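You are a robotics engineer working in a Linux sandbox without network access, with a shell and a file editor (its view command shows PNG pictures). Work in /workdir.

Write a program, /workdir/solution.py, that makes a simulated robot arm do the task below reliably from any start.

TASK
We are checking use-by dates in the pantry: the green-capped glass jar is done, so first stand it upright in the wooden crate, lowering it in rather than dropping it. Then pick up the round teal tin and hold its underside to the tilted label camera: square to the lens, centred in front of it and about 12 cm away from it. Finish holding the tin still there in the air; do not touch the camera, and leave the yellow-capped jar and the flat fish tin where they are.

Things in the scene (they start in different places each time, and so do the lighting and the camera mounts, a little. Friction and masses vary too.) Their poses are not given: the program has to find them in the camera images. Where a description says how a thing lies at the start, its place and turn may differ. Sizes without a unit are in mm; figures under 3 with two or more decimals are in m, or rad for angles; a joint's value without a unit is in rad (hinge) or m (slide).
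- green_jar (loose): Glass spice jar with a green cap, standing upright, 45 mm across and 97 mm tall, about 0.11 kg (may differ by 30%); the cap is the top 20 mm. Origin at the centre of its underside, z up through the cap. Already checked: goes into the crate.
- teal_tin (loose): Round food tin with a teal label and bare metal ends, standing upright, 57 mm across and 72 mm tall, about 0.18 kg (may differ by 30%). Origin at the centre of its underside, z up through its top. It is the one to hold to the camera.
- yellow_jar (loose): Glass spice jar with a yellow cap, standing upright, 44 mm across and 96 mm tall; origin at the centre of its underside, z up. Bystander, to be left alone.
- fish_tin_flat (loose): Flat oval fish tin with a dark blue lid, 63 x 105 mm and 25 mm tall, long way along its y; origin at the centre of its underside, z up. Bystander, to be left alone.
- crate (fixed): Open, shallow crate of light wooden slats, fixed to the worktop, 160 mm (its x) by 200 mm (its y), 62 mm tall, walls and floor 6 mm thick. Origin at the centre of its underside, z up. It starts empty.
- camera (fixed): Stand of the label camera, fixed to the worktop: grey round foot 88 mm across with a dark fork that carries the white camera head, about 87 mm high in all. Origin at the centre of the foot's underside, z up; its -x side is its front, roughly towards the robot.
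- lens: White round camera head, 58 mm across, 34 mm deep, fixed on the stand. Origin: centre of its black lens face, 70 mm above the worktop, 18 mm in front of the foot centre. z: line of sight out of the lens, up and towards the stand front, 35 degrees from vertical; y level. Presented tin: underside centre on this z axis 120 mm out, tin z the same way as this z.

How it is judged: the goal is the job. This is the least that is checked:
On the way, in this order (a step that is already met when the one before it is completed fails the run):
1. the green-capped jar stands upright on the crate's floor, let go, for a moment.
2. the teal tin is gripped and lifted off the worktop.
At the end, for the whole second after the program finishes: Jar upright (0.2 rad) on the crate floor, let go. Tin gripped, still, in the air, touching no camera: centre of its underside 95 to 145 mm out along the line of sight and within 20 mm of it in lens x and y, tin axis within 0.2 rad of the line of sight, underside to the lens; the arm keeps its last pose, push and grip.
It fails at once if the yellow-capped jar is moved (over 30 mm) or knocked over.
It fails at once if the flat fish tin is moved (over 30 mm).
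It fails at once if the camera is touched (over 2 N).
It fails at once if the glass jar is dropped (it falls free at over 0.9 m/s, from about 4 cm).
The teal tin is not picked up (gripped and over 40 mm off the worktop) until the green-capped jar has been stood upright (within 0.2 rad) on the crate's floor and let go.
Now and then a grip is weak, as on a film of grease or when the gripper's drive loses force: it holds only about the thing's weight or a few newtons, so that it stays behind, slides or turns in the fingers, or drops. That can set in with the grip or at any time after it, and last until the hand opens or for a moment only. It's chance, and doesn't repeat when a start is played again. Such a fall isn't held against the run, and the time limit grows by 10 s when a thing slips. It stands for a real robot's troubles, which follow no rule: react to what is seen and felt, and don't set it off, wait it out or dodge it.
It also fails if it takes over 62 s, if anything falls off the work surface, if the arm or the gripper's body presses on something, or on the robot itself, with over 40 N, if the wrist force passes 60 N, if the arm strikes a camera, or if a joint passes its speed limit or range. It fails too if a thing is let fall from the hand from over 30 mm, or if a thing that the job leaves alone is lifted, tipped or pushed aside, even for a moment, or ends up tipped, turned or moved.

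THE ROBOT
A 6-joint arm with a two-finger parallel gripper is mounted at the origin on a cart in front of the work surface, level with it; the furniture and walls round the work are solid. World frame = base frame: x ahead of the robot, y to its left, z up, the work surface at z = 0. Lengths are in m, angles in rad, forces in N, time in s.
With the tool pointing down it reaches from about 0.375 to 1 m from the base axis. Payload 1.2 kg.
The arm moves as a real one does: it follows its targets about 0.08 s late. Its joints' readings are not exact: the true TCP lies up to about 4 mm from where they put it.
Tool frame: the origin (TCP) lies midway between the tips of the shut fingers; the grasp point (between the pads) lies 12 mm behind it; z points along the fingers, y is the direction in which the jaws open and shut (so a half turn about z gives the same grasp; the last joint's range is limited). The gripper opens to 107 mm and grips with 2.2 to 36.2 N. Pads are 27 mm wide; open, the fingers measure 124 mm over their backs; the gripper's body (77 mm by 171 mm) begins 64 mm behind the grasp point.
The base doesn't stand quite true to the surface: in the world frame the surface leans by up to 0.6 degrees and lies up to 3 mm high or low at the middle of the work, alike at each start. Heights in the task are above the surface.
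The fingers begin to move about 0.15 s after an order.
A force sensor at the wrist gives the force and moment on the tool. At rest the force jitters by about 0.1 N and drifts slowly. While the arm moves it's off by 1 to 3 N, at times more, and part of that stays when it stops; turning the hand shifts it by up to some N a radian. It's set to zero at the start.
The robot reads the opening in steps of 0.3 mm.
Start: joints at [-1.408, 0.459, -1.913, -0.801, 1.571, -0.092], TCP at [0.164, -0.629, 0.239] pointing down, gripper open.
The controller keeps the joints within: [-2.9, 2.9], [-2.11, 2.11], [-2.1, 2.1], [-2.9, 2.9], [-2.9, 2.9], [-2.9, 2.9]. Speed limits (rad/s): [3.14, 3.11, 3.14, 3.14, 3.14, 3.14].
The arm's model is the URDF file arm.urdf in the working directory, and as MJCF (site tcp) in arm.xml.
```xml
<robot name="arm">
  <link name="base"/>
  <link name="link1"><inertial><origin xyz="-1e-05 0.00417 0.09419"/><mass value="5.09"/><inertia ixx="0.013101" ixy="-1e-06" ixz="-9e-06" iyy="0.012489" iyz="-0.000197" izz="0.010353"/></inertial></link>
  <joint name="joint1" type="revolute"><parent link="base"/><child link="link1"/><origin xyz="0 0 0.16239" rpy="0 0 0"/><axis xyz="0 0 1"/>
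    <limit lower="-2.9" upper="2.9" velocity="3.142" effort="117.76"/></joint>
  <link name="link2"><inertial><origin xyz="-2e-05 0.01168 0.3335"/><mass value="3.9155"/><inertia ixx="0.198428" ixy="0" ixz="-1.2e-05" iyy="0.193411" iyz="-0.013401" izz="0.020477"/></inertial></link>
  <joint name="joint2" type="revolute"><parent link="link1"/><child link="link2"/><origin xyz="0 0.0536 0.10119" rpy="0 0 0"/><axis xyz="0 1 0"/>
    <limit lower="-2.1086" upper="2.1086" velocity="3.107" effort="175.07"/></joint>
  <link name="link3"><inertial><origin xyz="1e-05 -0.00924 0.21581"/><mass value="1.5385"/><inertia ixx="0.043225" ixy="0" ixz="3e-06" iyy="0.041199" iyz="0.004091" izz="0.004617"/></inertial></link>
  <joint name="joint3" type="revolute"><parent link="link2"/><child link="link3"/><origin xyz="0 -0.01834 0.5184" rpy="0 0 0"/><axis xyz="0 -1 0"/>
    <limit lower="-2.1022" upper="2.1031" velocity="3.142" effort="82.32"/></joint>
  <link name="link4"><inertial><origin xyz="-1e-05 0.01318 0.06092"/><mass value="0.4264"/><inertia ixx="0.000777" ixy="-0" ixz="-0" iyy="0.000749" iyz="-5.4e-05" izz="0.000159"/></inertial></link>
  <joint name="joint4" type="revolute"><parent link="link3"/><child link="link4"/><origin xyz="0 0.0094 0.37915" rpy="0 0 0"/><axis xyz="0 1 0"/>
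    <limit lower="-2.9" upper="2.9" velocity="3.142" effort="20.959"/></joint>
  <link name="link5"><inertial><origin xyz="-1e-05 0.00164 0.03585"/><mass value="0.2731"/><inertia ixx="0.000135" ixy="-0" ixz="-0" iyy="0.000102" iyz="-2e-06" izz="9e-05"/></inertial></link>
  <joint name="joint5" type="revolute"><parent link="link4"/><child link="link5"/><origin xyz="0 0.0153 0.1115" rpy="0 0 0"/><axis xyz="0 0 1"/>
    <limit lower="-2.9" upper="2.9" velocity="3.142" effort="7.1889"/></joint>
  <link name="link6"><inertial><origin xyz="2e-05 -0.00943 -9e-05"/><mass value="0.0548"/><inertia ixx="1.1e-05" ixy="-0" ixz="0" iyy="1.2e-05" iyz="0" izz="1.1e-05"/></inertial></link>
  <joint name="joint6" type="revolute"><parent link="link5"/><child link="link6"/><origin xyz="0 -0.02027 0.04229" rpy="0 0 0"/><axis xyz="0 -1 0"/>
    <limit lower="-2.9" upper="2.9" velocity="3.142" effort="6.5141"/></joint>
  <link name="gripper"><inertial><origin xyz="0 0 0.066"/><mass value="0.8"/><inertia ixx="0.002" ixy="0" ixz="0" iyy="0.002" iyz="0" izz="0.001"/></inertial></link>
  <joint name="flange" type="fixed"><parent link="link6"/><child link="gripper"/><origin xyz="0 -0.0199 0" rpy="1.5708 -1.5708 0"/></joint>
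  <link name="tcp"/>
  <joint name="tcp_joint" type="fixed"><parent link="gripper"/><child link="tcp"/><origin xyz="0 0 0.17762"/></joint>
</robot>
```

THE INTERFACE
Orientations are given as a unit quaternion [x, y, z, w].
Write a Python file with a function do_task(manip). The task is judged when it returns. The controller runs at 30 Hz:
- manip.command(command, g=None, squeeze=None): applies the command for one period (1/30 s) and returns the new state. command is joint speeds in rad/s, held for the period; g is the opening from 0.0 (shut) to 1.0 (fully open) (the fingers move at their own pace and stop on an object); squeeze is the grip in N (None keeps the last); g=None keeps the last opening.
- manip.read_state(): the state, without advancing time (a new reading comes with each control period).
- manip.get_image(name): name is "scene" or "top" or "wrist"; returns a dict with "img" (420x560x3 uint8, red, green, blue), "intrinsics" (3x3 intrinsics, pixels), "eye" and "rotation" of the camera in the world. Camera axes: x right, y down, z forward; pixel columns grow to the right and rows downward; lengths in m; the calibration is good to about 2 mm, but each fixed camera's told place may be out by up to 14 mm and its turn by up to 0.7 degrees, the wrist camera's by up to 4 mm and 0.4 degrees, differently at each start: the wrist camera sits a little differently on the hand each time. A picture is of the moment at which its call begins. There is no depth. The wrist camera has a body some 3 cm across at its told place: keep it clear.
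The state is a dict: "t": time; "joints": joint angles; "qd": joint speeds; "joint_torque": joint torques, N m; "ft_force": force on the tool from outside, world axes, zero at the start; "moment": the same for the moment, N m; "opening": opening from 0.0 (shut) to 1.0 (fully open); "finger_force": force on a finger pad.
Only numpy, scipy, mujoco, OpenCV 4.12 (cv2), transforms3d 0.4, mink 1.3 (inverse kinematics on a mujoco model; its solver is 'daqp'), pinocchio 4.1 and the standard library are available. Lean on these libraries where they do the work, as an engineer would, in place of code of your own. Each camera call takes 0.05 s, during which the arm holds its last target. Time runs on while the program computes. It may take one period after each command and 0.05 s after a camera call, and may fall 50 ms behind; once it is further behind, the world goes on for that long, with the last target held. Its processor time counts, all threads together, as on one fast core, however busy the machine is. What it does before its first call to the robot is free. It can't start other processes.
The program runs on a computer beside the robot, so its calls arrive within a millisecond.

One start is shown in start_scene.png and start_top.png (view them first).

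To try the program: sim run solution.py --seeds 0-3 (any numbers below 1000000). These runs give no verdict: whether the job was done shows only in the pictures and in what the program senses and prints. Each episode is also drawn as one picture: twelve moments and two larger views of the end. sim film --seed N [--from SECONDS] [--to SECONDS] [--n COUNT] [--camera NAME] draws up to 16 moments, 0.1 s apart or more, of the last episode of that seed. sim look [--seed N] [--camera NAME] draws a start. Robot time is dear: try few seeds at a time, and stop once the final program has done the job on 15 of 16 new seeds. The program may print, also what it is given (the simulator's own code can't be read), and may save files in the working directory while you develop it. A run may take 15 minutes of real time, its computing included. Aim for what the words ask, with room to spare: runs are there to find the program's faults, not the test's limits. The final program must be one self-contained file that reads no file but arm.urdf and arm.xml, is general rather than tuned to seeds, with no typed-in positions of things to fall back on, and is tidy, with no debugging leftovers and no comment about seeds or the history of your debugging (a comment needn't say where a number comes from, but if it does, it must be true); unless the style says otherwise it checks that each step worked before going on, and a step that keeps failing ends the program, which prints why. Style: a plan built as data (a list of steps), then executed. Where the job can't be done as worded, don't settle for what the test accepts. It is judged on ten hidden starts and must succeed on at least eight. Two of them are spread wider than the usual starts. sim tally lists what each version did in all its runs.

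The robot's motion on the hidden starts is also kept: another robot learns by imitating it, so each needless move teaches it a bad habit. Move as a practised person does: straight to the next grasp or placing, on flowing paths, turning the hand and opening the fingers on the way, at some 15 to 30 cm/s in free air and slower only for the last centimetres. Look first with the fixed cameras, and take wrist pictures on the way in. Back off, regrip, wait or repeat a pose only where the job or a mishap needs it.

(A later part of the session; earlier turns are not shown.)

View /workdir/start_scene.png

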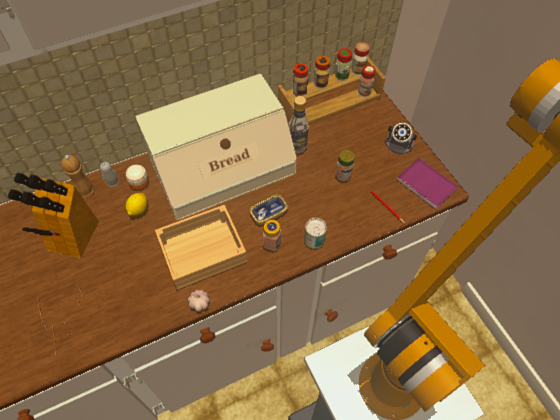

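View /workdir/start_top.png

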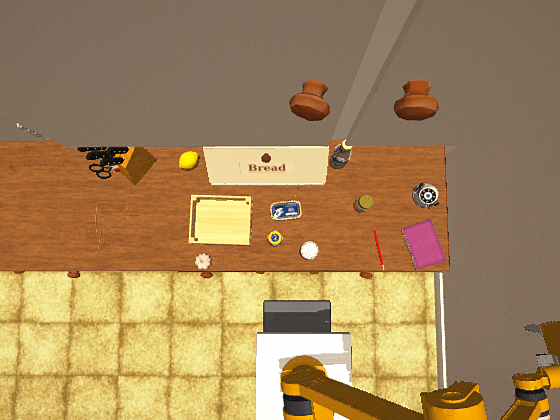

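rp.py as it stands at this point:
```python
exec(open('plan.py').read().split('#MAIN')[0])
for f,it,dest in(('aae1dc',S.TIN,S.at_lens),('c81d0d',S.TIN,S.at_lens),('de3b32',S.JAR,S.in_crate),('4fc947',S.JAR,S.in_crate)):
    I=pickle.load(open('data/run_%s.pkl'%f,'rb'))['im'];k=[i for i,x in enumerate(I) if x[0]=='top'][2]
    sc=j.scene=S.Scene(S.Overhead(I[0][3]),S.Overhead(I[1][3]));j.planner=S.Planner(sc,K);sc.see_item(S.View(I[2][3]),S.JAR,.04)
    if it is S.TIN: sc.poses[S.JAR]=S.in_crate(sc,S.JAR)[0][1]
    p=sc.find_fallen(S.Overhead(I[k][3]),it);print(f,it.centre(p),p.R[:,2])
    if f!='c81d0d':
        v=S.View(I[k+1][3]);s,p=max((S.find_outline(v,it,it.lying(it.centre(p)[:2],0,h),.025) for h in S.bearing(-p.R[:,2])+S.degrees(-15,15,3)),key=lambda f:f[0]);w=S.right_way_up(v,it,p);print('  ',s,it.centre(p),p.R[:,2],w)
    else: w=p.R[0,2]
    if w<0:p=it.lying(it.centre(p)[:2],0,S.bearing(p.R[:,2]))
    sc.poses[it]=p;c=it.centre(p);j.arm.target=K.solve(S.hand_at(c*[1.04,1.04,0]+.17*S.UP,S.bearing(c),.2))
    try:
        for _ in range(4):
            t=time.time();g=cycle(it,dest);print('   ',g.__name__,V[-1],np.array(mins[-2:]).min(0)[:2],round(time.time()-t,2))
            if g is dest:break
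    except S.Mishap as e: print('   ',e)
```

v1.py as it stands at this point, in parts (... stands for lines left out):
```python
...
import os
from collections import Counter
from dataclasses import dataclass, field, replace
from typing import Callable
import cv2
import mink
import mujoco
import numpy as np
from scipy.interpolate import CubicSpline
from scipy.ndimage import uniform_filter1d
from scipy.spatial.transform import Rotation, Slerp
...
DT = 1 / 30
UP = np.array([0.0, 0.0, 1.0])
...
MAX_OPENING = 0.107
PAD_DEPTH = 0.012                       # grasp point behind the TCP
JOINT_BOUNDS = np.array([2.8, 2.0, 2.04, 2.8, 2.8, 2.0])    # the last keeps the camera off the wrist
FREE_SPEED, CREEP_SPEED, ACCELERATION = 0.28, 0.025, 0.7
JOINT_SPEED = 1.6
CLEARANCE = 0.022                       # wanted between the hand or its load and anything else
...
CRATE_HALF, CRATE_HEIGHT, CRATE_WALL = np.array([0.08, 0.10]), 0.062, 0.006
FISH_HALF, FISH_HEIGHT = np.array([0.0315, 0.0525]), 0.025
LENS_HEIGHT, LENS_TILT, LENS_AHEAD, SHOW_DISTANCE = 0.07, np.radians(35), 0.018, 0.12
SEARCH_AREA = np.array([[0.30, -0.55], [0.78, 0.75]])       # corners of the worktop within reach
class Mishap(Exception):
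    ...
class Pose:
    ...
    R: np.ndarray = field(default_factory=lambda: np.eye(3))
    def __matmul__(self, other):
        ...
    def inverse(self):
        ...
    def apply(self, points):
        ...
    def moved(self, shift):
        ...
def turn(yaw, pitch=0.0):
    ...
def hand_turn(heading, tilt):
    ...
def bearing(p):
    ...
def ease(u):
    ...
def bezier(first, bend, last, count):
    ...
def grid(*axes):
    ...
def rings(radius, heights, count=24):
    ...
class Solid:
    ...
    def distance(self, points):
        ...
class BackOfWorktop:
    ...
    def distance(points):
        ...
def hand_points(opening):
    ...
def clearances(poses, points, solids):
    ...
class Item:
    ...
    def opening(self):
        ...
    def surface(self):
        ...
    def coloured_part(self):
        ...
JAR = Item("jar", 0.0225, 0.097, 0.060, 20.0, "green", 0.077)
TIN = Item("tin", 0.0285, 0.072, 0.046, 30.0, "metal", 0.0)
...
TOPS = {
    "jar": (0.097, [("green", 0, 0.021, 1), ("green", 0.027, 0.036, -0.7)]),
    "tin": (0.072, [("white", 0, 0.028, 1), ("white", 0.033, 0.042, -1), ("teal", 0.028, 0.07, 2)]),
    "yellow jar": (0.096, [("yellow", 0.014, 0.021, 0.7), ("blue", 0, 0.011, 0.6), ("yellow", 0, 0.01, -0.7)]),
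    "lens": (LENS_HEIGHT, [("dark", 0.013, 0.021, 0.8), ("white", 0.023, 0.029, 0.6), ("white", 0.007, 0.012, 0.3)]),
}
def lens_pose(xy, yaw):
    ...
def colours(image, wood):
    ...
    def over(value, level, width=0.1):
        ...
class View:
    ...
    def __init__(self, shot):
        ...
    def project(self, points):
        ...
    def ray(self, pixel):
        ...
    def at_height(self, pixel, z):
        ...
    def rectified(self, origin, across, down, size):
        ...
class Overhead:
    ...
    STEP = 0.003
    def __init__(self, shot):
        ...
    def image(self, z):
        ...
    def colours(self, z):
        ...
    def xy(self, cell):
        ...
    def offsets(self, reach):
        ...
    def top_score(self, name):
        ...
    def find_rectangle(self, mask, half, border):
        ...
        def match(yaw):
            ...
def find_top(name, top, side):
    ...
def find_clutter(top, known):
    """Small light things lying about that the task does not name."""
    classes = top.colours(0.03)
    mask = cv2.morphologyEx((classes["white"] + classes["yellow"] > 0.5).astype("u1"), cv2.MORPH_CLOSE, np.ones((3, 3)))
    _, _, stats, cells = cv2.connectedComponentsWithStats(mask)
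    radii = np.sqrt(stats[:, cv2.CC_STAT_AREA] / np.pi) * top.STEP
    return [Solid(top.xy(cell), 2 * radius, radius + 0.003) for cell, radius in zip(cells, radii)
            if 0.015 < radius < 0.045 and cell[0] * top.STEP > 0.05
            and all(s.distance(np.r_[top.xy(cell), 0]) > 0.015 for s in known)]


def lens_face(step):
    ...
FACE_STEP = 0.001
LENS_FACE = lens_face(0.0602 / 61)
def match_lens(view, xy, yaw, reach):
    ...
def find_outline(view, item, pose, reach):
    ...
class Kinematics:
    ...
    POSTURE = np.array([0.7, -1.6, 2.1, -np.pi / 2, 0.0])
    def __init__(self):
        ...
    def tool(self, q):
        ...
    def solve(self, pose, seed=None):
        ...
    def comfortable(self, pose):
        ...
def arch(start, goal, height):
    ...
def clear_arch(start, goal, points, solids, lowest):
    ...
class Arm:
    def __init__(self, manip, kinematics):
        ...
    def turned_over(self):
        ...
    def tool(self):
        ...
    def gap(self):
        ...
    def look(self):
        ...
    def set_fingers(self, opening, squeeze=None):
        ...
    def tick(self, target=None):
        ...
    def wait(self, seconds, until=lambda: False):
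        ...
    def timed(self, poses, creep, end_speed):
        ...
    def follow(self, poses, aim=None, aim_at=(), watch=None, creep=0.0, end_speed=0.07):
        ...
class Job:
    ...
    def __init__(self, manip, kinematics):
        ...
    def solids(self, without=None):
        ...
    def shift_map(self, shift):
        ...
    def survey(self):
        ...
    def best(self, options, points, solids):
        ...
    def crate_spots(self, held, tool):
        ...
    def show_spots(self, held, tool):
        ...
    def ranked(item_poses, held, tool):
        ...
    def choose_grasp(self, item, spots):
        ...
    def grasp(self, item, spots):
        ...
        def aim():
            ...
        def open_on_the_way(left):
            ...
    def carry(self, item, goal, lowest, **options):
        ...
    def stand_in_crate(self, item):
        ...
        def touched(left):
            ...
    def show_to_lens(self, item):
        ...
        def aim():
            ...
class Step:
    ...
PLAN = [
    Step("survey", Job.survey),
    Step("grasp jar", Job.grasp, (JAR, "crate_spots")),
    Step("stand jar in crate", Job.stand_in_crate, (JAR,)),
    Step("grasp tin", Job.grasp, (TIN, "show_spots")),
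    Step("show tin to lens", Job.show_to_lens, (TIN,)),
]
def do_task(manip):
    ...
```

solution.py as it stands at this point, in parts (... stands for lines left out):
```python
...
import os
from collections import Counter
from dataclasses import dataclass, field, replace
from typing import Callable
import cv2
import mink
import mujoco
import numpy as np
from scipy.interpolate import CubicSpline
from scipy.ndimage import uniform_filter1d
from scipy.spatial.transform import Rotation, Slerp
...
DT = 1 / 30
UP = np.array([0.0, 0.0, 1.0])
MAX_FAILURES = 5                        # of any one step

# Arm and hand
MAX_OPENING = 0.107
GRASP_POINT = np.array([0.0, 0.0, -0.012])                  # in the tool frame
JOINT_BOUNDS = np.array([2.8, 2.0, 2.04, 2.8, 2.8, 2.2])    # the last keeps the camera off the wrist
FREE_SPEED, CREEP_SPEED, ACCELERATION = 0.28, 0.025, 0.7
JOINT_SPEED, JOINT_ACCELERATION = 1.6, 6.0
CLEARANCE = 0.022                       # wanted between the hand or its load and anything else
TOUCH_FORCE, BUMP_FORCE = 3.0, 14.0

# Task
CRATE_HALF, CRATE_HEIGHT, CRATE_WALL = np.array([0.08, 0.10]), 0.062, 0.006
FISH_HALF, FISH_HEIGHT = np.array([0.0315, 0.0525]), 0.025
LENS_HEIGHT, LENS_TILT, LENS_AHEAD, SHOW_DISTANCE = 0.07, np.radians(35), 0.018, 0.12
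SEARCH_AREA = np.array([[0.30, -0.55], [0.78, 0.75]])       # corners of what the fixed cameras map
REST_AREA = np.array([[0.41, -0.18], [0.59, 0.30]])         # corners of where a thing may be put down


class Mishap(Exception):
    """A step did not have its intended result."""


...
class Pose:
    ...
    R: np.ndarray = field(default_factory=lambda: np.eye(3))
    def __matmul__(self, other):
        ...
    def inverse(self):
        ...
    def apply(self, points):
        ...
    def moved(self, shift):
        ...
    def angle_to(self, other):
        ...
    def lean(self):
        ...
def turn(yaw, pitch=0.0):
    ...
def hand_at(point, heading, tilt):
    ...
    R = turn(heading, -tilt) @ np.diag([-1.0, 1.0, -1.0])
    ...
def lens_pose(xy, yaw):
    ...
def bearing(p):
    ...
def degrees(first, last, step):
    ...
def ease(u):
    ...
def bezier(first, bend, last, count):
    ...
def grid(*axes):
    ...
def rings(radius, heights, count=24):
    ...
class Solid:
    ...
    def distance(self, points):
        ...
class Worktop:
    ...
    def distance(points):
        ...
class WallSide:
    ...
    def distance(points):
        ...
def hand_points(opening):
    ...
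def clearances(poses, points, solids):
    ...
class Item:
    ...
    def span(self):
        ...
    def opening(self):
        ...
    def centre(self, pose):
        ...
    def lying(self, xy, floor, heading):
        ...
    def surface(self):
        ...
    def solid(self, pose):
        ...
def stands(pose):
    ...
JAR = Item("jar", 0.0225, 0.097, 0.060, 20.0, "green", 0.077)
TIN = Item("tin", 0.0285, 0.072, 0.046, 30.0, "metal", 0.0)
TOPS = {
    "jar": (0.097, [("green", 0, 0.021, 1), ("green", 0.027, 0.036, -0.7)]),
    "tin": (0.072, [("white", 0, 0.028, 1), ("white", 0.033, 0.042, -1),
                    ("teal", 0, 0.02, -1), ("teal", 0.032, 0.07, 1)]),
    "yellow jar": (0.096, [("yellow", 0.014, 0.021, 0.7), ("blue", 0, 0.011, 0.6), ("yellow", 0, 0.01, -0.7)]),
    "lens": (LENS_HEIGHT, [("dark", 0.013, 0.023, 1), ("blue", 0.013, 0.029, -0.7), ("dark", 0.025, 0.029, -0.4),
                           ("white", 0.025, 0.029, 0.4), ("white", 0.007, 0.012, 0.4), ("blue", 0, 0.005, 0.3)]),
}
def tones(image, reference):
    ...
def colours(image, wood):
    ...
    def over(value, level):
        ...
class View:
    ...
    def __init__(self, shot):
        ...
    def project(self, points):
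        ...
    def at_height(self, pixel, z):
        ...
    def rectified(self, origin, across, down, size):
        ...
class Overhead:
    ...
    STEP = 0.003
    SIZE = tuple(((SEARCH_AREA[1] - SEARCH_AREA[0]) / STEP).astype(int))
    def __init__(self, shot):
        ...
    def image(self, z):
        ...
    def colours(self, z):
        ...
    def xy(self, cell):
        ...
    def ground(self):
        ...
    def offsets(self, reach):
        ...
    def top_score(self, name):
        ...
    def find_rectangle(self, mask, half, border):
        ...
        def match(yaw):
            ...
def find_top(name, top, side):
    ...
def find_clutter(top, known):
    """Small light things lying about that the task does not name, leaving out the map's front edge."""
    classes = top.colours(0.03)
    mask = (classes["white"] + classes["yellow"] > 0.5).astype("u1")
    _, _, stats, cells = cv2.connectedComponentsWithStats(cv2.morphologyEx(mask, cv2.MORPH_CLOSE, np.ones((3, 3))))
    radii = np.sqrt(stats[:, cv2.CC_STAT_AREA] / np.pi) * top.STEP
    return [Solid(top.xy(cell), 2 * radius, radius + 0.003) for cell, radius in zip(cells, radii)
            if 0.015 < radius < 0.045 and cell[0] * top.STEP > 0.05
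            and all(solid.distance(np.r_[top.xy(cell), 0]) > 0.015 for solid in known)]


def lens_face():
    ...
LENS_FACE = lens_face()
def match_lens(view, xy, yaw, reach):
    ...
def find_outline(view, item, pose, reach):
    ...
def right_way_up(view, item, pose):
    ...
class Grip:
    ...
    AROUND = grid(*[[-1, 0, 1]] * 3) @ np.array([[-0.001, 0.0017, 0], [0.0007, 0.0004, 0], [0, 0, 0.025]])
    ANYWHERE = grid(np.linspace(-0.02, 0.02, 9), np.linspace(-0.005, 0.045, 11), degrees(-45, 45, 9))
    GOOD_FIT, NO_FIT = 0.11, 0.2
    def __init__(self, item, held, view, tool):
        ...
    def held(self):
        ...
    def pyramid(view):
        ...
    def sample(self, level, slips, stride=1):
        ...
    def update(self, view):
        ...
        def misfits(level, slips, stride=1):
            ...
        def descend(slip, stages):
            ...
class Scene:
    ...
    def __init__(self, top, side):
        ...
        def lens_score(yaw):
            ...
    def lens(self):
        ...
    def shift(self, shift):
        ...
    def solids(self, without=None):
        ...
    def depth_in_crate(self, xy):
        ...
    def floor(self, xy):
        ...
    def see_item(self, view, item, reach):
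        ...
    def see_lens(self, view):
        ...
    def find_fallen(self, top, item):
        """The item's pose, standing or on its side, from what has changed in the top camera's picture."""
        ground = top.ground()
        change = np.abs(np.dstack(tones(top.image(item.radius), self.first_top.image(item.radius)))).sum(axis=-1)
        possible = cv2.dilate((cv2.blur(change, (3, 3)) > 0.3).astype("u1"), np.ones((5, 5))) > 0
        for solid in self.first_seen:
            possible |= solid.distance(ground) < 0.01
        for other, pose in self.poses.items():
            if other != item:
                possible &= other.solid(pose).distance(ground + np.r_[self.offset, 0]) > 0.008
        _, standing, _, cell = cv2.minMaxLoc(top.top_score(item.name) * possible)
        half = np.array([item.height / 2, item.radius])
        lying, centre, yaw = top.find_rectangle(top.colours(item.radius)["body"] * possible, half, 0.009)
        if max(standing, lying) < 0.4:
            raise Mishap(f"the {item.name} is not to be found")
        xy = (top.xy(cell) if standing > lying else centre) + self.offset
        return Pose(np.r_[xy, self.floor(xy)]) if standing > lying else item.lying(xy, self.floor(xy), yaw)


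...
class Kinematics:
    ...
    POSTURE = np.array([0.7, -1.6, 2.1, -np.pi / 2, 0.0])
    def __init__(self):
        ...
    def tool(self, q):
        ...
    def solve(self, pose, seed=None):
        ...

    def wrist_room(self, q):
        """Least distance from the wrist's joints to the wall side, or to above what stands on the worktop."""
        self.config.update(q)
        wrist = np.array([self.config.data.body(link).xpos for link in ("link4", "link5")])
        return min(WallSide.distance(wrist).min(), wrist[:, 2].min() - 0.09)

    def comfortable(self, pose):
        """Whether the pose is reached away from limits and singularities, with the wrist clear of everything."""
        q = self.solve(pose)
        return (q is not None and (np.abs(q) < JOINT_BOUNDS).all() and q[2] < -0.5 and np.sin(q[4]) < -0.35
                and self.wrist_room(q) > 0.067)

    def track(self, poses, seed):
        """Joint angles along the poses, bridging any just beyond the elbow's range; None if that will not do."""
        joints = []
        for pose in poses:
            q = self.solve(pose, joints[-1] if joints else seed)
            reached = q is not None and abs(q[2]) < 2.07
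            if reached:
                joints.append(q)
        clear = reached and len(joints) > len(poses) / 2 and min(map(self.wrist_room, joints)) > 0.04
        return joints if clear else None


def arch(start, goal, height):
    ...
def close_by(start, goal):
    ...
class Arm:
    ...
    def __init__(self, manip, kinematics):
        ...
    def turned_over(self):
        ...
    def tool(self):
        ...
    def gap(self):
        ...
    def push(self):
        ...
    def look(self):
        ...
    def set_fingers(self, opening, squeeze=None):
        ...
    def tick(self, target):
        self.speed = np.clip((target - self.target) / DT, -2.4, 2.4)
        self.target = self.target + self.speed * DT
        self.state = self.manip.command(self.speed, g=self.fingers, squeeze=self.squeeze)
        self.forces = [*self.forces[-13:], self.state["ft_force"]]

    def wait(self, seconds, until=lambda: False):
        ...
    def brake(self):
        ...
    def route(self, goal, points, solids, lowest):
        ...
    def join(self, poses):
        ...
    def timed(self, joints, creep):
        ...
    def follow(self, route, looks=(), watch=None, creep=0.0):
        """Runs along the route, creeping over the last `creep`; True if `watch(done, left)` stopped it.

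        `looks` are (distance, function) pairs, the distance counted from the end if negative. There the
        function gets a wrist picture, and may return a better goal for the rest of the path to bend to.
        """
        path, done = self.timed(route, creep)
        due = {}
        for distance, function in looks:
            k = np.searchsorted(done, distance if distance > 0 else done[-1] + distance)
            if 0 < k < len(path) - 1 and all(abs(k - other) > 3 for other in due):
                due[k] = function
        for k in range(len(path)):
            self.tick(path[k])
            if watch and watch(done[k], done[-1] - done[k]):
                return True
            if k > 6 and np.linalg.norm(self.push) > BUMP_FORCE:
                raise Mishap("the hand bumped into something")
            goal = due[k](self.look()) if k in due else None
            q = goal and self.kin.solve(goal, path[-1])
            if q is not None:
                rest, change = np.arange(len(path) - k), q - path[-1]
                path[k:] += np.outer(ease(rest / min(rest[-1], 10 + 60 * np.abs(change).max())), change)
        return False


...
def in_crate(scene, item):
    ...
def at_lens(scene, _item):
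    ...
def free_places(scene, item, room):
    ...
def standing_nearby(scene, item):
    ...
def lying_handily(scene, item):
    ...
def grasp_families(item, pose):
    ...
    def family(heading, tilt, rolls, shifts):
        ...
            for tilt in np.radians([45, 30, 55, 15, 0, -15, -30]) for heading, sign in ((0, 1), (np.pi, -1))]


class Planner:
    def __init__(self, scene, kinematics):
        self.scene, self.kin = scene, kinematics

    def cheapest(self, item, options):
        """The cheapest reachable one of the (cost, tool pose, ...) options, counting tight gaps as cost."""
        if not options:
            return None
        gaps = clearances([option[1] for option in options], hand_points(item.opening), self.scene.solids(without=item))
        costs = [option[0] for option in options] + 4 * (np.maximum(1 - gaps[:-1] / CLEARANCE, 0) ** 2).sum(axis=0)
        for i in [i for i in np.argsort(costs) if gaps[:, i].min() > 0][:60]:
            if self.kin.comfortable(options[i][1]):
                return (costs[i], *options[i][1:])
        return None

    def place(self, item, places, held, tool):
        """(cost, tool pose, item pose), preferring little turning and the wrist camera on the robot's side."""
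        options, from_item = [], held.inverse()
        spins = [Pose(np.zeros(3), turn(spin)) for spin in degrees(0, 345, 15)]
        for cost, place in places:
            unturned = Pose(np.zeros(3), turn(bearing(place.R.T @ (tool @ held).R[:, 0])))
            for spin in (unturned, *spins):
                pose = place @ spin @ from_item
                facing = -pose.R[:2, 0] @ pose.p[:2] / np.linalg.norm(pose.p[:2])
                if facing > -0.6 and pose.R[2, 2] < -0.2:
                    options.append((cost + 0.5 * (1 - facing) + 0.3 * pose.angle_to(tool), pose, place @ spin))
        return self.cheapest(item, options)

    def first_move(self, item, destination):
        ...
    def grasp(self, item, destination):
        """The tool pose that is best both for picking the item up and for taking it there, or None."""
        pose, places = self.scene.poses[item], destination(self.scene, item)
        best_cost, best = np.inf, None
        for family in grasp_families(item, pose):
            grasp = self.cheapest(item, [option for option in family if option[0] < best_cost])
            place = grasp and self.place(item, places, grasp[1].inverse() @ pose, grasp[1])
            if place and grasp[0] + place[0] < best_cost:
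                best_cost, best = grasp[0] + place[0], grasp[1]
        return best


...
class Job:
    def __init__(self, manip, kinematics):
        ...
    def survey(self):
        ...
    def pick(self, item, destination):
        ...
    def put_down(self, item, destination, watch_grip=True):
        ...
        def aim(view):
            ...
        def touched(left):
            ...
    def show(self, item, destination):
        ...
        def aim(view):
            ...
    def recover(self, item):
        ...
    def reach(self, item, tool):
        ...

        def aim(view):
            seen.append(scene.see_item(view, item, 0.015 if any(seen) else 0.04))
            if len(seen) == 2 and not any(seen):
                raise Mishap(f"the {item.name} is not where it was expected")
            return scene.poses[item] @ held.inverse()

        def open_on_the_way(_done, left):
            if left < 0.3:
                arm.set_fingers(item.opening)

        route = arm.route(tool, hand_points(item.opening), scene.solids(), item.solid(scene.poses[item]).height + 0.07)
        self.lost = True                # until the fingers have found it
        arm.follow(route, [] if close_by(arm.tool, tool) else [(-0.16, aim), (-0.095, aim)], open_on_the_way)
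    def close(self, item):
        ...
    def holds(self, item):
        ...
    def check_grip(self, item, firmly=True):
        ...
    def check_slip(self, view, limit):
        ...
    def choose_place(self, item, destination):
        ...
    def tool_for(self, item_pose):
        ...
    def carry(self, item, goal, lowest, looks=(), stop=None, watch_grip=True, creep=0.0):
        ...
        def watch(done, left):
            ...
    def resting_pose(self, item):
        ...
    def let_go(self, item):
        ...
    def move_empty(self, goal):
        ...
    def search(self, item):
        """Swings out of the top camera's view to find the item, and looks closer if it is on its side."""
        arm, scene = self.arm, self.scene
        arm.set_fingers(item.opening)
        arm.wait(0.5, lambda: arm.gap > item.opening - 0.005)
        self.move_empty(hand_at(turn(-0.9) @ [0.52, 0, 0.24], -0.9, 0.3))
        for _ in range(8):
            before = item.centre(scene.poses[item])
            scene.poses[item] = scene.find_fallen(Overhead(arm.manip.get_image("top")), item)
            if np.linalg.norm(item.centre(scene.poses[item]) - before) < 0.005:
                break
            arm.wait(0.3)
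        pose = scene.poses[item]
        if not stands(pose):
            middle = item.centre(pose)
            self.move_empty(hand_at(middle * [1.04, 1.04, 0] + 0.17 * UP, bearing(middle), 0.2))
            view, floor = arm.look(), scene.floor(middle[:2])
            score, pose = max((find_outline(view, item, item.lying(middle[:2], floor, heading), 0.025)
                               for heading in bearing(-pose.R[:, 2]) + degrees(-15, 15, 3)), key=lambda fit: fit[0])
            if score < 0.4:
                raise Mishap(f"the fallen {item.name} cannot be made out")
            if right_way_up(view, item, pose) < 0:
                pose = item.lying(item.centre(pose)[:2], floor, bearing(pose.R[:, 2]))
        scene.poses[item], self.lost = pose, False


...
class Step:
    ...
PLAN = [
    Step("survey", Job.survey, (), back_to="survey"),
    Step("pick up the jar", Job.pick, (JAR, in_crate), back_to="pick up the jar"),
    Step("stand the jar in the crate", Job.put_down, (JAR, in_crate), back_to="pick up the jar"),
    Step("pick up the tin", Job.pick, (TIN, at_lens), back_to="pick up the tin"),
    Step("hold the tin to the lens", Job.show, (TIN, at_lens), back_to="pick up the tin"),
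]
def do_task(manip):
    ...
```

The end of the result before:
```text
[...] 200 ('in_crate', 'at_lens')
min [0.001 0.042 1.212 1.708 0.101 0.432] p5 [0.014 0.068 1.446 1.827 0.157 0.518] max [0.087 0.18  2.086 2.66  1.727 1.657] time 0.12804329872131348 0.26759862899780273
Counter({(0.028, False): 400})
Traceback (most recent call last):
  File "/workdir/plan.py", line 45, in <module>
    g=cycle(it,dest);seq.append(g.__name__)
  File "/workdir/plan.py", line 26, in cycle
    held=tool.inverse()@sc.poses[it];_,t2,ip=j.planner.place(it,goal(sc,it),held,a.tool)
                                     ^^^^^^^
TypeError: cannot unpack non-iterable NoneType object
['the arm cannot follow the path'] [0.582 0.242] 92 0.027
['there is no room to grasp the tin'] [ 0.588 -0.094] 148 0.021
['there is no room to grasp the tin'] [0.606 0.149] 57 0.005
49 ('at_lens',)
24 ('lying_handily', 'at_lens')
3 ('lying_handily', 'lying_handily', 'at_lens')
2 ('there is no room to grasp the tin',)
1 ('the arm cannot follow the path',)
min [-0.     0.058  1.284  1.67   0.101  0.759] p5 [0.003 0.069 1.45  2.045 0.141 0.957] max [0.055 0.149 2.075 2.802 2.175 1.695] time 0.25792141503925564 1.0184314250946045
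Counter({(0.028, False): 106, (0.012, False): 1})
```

```bash
cd /workdir; python3 - <<'E'
s=open('solution.py').read()
def rep(a,b):
    global s
    assert s.count(a)>=1,a
    s=s.replace(a,b)
rep('''        for other, pose in self.poses.items():
            if other != item:''','''        possible &= ground[..., 0] > SEARCH_AREA[0, 0] + FRONT_STRIP
        for other, pose in self.poses.items():
            if other != item:''')
rep("cell[0] * top.STEP > 0.05","cell[0] * top.STEP > FRONT_STRIP")
rep("REST_AREA = ","FRONT_STRIP = 0.05                                          # of that map, which shows the floor\nREST_AREA = ")
rep("does not name, leaving out the map's front edge.","does not name.")
rep("hand_at(turn(-0.9) @ [0.52, 0, 0.24], -0.9, 0.3)","hand_at(turn(-1.0) @ [0.52, 0, 0.24], -1.0, 0.3)")
rep("JOINT_BOUNDS = np.array([2.8, 2.0, 2.04, 2.8, 2.8, 2.2])    # the last keeps the camera off the wrist","""JOINT_LIMITS = np.array([2.88, 2.09, 2.085, 2.88, 2.88, 2.88])
JOINT_BOUNDS = np.array([2.8, 2.0, 2.03, 2.8, 2.8, 2.25])   # for goals; the last keeps the camera off the wrist""")
rep("np.clip((target - self.target) / DT, -2.4, 2.4)","np.clip((np.clip(target, -JOINT_LIMITS, JOINT_LIMITS) - self.target) / DT, -2.4, 2.4)")
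a=s.index("    def comfortable(");b=s.index("    def track(")
s=s[:a]+'''    def comfortable(self, pose, spare):
        """Whether the pose is reached away from limits and singularities, with the wrist clear of everything.

        `spare` keeps room for the pose to be corrected later.
        """
        q = self.solve(pose)
        return (q is not None and (np.abs(q) < JOINT_BOUNDS - 0.05 * spare).all() and q[2] < -0.55 + 0.1 * (not spare)
                and np.sin(q[4]) < -0.35 and self.wrist_room(q) > 0.06 + 0.008 * spare)

'''+s[b:]
s=s.replace("q[2] < -0.55 + 0.1 * (not spare)","q[2] < -0.45 - 0.1 * spare")
rep("def cheapest(self, item, options):","def cheapest(self, item, options, spare):")
rep("self.kin.comfortable(options[i][1])","self.kin.comfortable(options[i][1], spare)")
rep("def place(self, item, places, held, tool):","def place(self, item, places, held, tool, spare=False):")
rep("return self.cheapest(item, options)","return self.cheapest(item, options, spare)")
rep("if option[0] < best_cost])","if option[0] < best_cost], spare=True)")
rep("grasp[1].inverse() @ pose, grasp[1])","grasp[1].inverse() @ pose, grasp[1], spare=True)")
rep("> 0][:60]","> 0][:60 if spare else None]")
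rep('''            q = goal and self.kin.solve(goal, path[-1])
            if q is not None:
''','''            if goal:
                q = self.kin.solve(goal, path[-1])
                if q is None:
                    raise Mishap("the corrected goal is out of reach")
''')
rep('''        def open_on_the_way(_done, left):
            if left < 0.3:''','''        def open_on_the_way(done, left):
            if left < 0.3 and done > min(0.06, left):''')
open('solution.py','w').write(s)
E
python3 rp.py; (python3 plan.py up 300 >p1 2>&1 & python3 plan.py jar 80 >p2 2>&1 & python3 plan.py tin 80 >p3 2>&1; wait); cat p1; grep -v tight p2 p3 -h
```

```text
aae1dc [ 0.627 -0.022  0.029] [-1. -0.  0.]
   0.5340540409088135 [ 0.617 -0.021  0.029] [-0.999 -0.052  0.   ] -0.10814249363867685
tight -0.001 (np.int64(2), np.int64(0)) (7, 35)
    lying_handily (0.012, False) [-0.001  0.081] 0.48
    at_lens (0.028, False) [0.008 0.081] 0.18
c81d0d [ 0.599 -0.037  0.029] [-0.978 -0.208  0.   ]
    there is no room to grasp the tin
de3b32 [0.461 0.067 0.022] [-0.998 -0.07   0.   ]
   0.5143113732337952 [0.451 0.07  0.022] [-0.998 -0.07   0.   ] 0.9730554
tight -0.005 (np.int64(4), np.int64(4)) (7, 32)
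    lying_handily (0.016, True) [-0.005  0.087] 0.13
tight -0.012 (np.int64(0), np.int64(4)) (8, 37)
    in_crate (0.028, False) [-0.012  0.061] 0.11
4fc947 [ 0.529 -0.085  0.022] [-0.309  0.951  0.   ]
   0.7799397706985474 [ 0.53  -0.085  0.023] [-0.358  0.934  0.   ] -0.99470234
tight 0.003 (np.int64(3), np.int64(32)) (8, 33)
tight 0.002 (np.int64(2), np.int64(0)) (7, 45)
    lying_handily (0.028, False) [0.002 0.061] 0.24
    in_crate (0.028, False) [0.013 0.061] 0.23
tight 0.004 (np.int64(5), np.int64(37)) (8, 47)
tight 0.001 (np.int64(4), np.int64(74)) (8, 78)
tight 0.003 (np.int64(5), np.int64(40)) (8, 41)
tight 0.003 (np.int64(4), np.int64(1)) (7, 26)
300 ('in_crate', 'at_lens')
min [0.001 0.042 1.084 1.743 0.102 0.432] p5 [0.014 0.062 1.451 1.86  0.154 0.523] max [0.088 0.181 2.047 2.66  1.727 1.657] time 0.12503599564234416 0.24912381172180176
Counter({(0.028, False): 600})
['lying_handily', 'lying_handily', 'lying_handily', 'lying_handily'] [ 0.605 -0.14 ] -114 0.01
38 ('in_crate',)
20 ('lying_handily', 'in_crate')
6 ('standing_nearby', 'in_crate')
4 ('lying_handily', 'standing_nearby', 'in_crate')
3 ('lying_handily', 'lying_handily', 'standing_nearby', 'in_crate')
1 ('lying_handily', 'lying_handily', 'lying_handily', 'lying_handily')
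1 ('lying_handily', 'lying_handily', 'in_crate')
min [-0.012  0.045  1.394  1.85   0.104  0.   ] p5 [0.    0.065 1.515 1.957 0.128 0.7  ] max [0.047 0.146 2.074 2.822 2.221 1.711] time 0.3619658065168825 1.5702154636383057
Counter({(0.028, False): 119, (0.012, False): 1, (0.016, True): 1})
['there is no room to grasp the tin'] [ 0.588 -0.094] 148 0.021
['there is no room to grasp the tin'] [0.606 0.149] 57 0.005
48 ('at_lens',)
25 ('lying_handily', 'at_lens')
4 ('lying_handily', 'lying_handily', 'at_lens')
2 ('there is no room to grasp the tin',)
min [-0.001  0.047  1.34   1.67   0.101  0.753] p5 [0.004 0.066 1.432 2.042 0.134 0.952] max [0.064 0.149 2.036 2.798 2.227 1.711] time 0.2766713401939295 1.2257421016693115
Counter({(0.028, False): 109, (0.012, False): 1})
```

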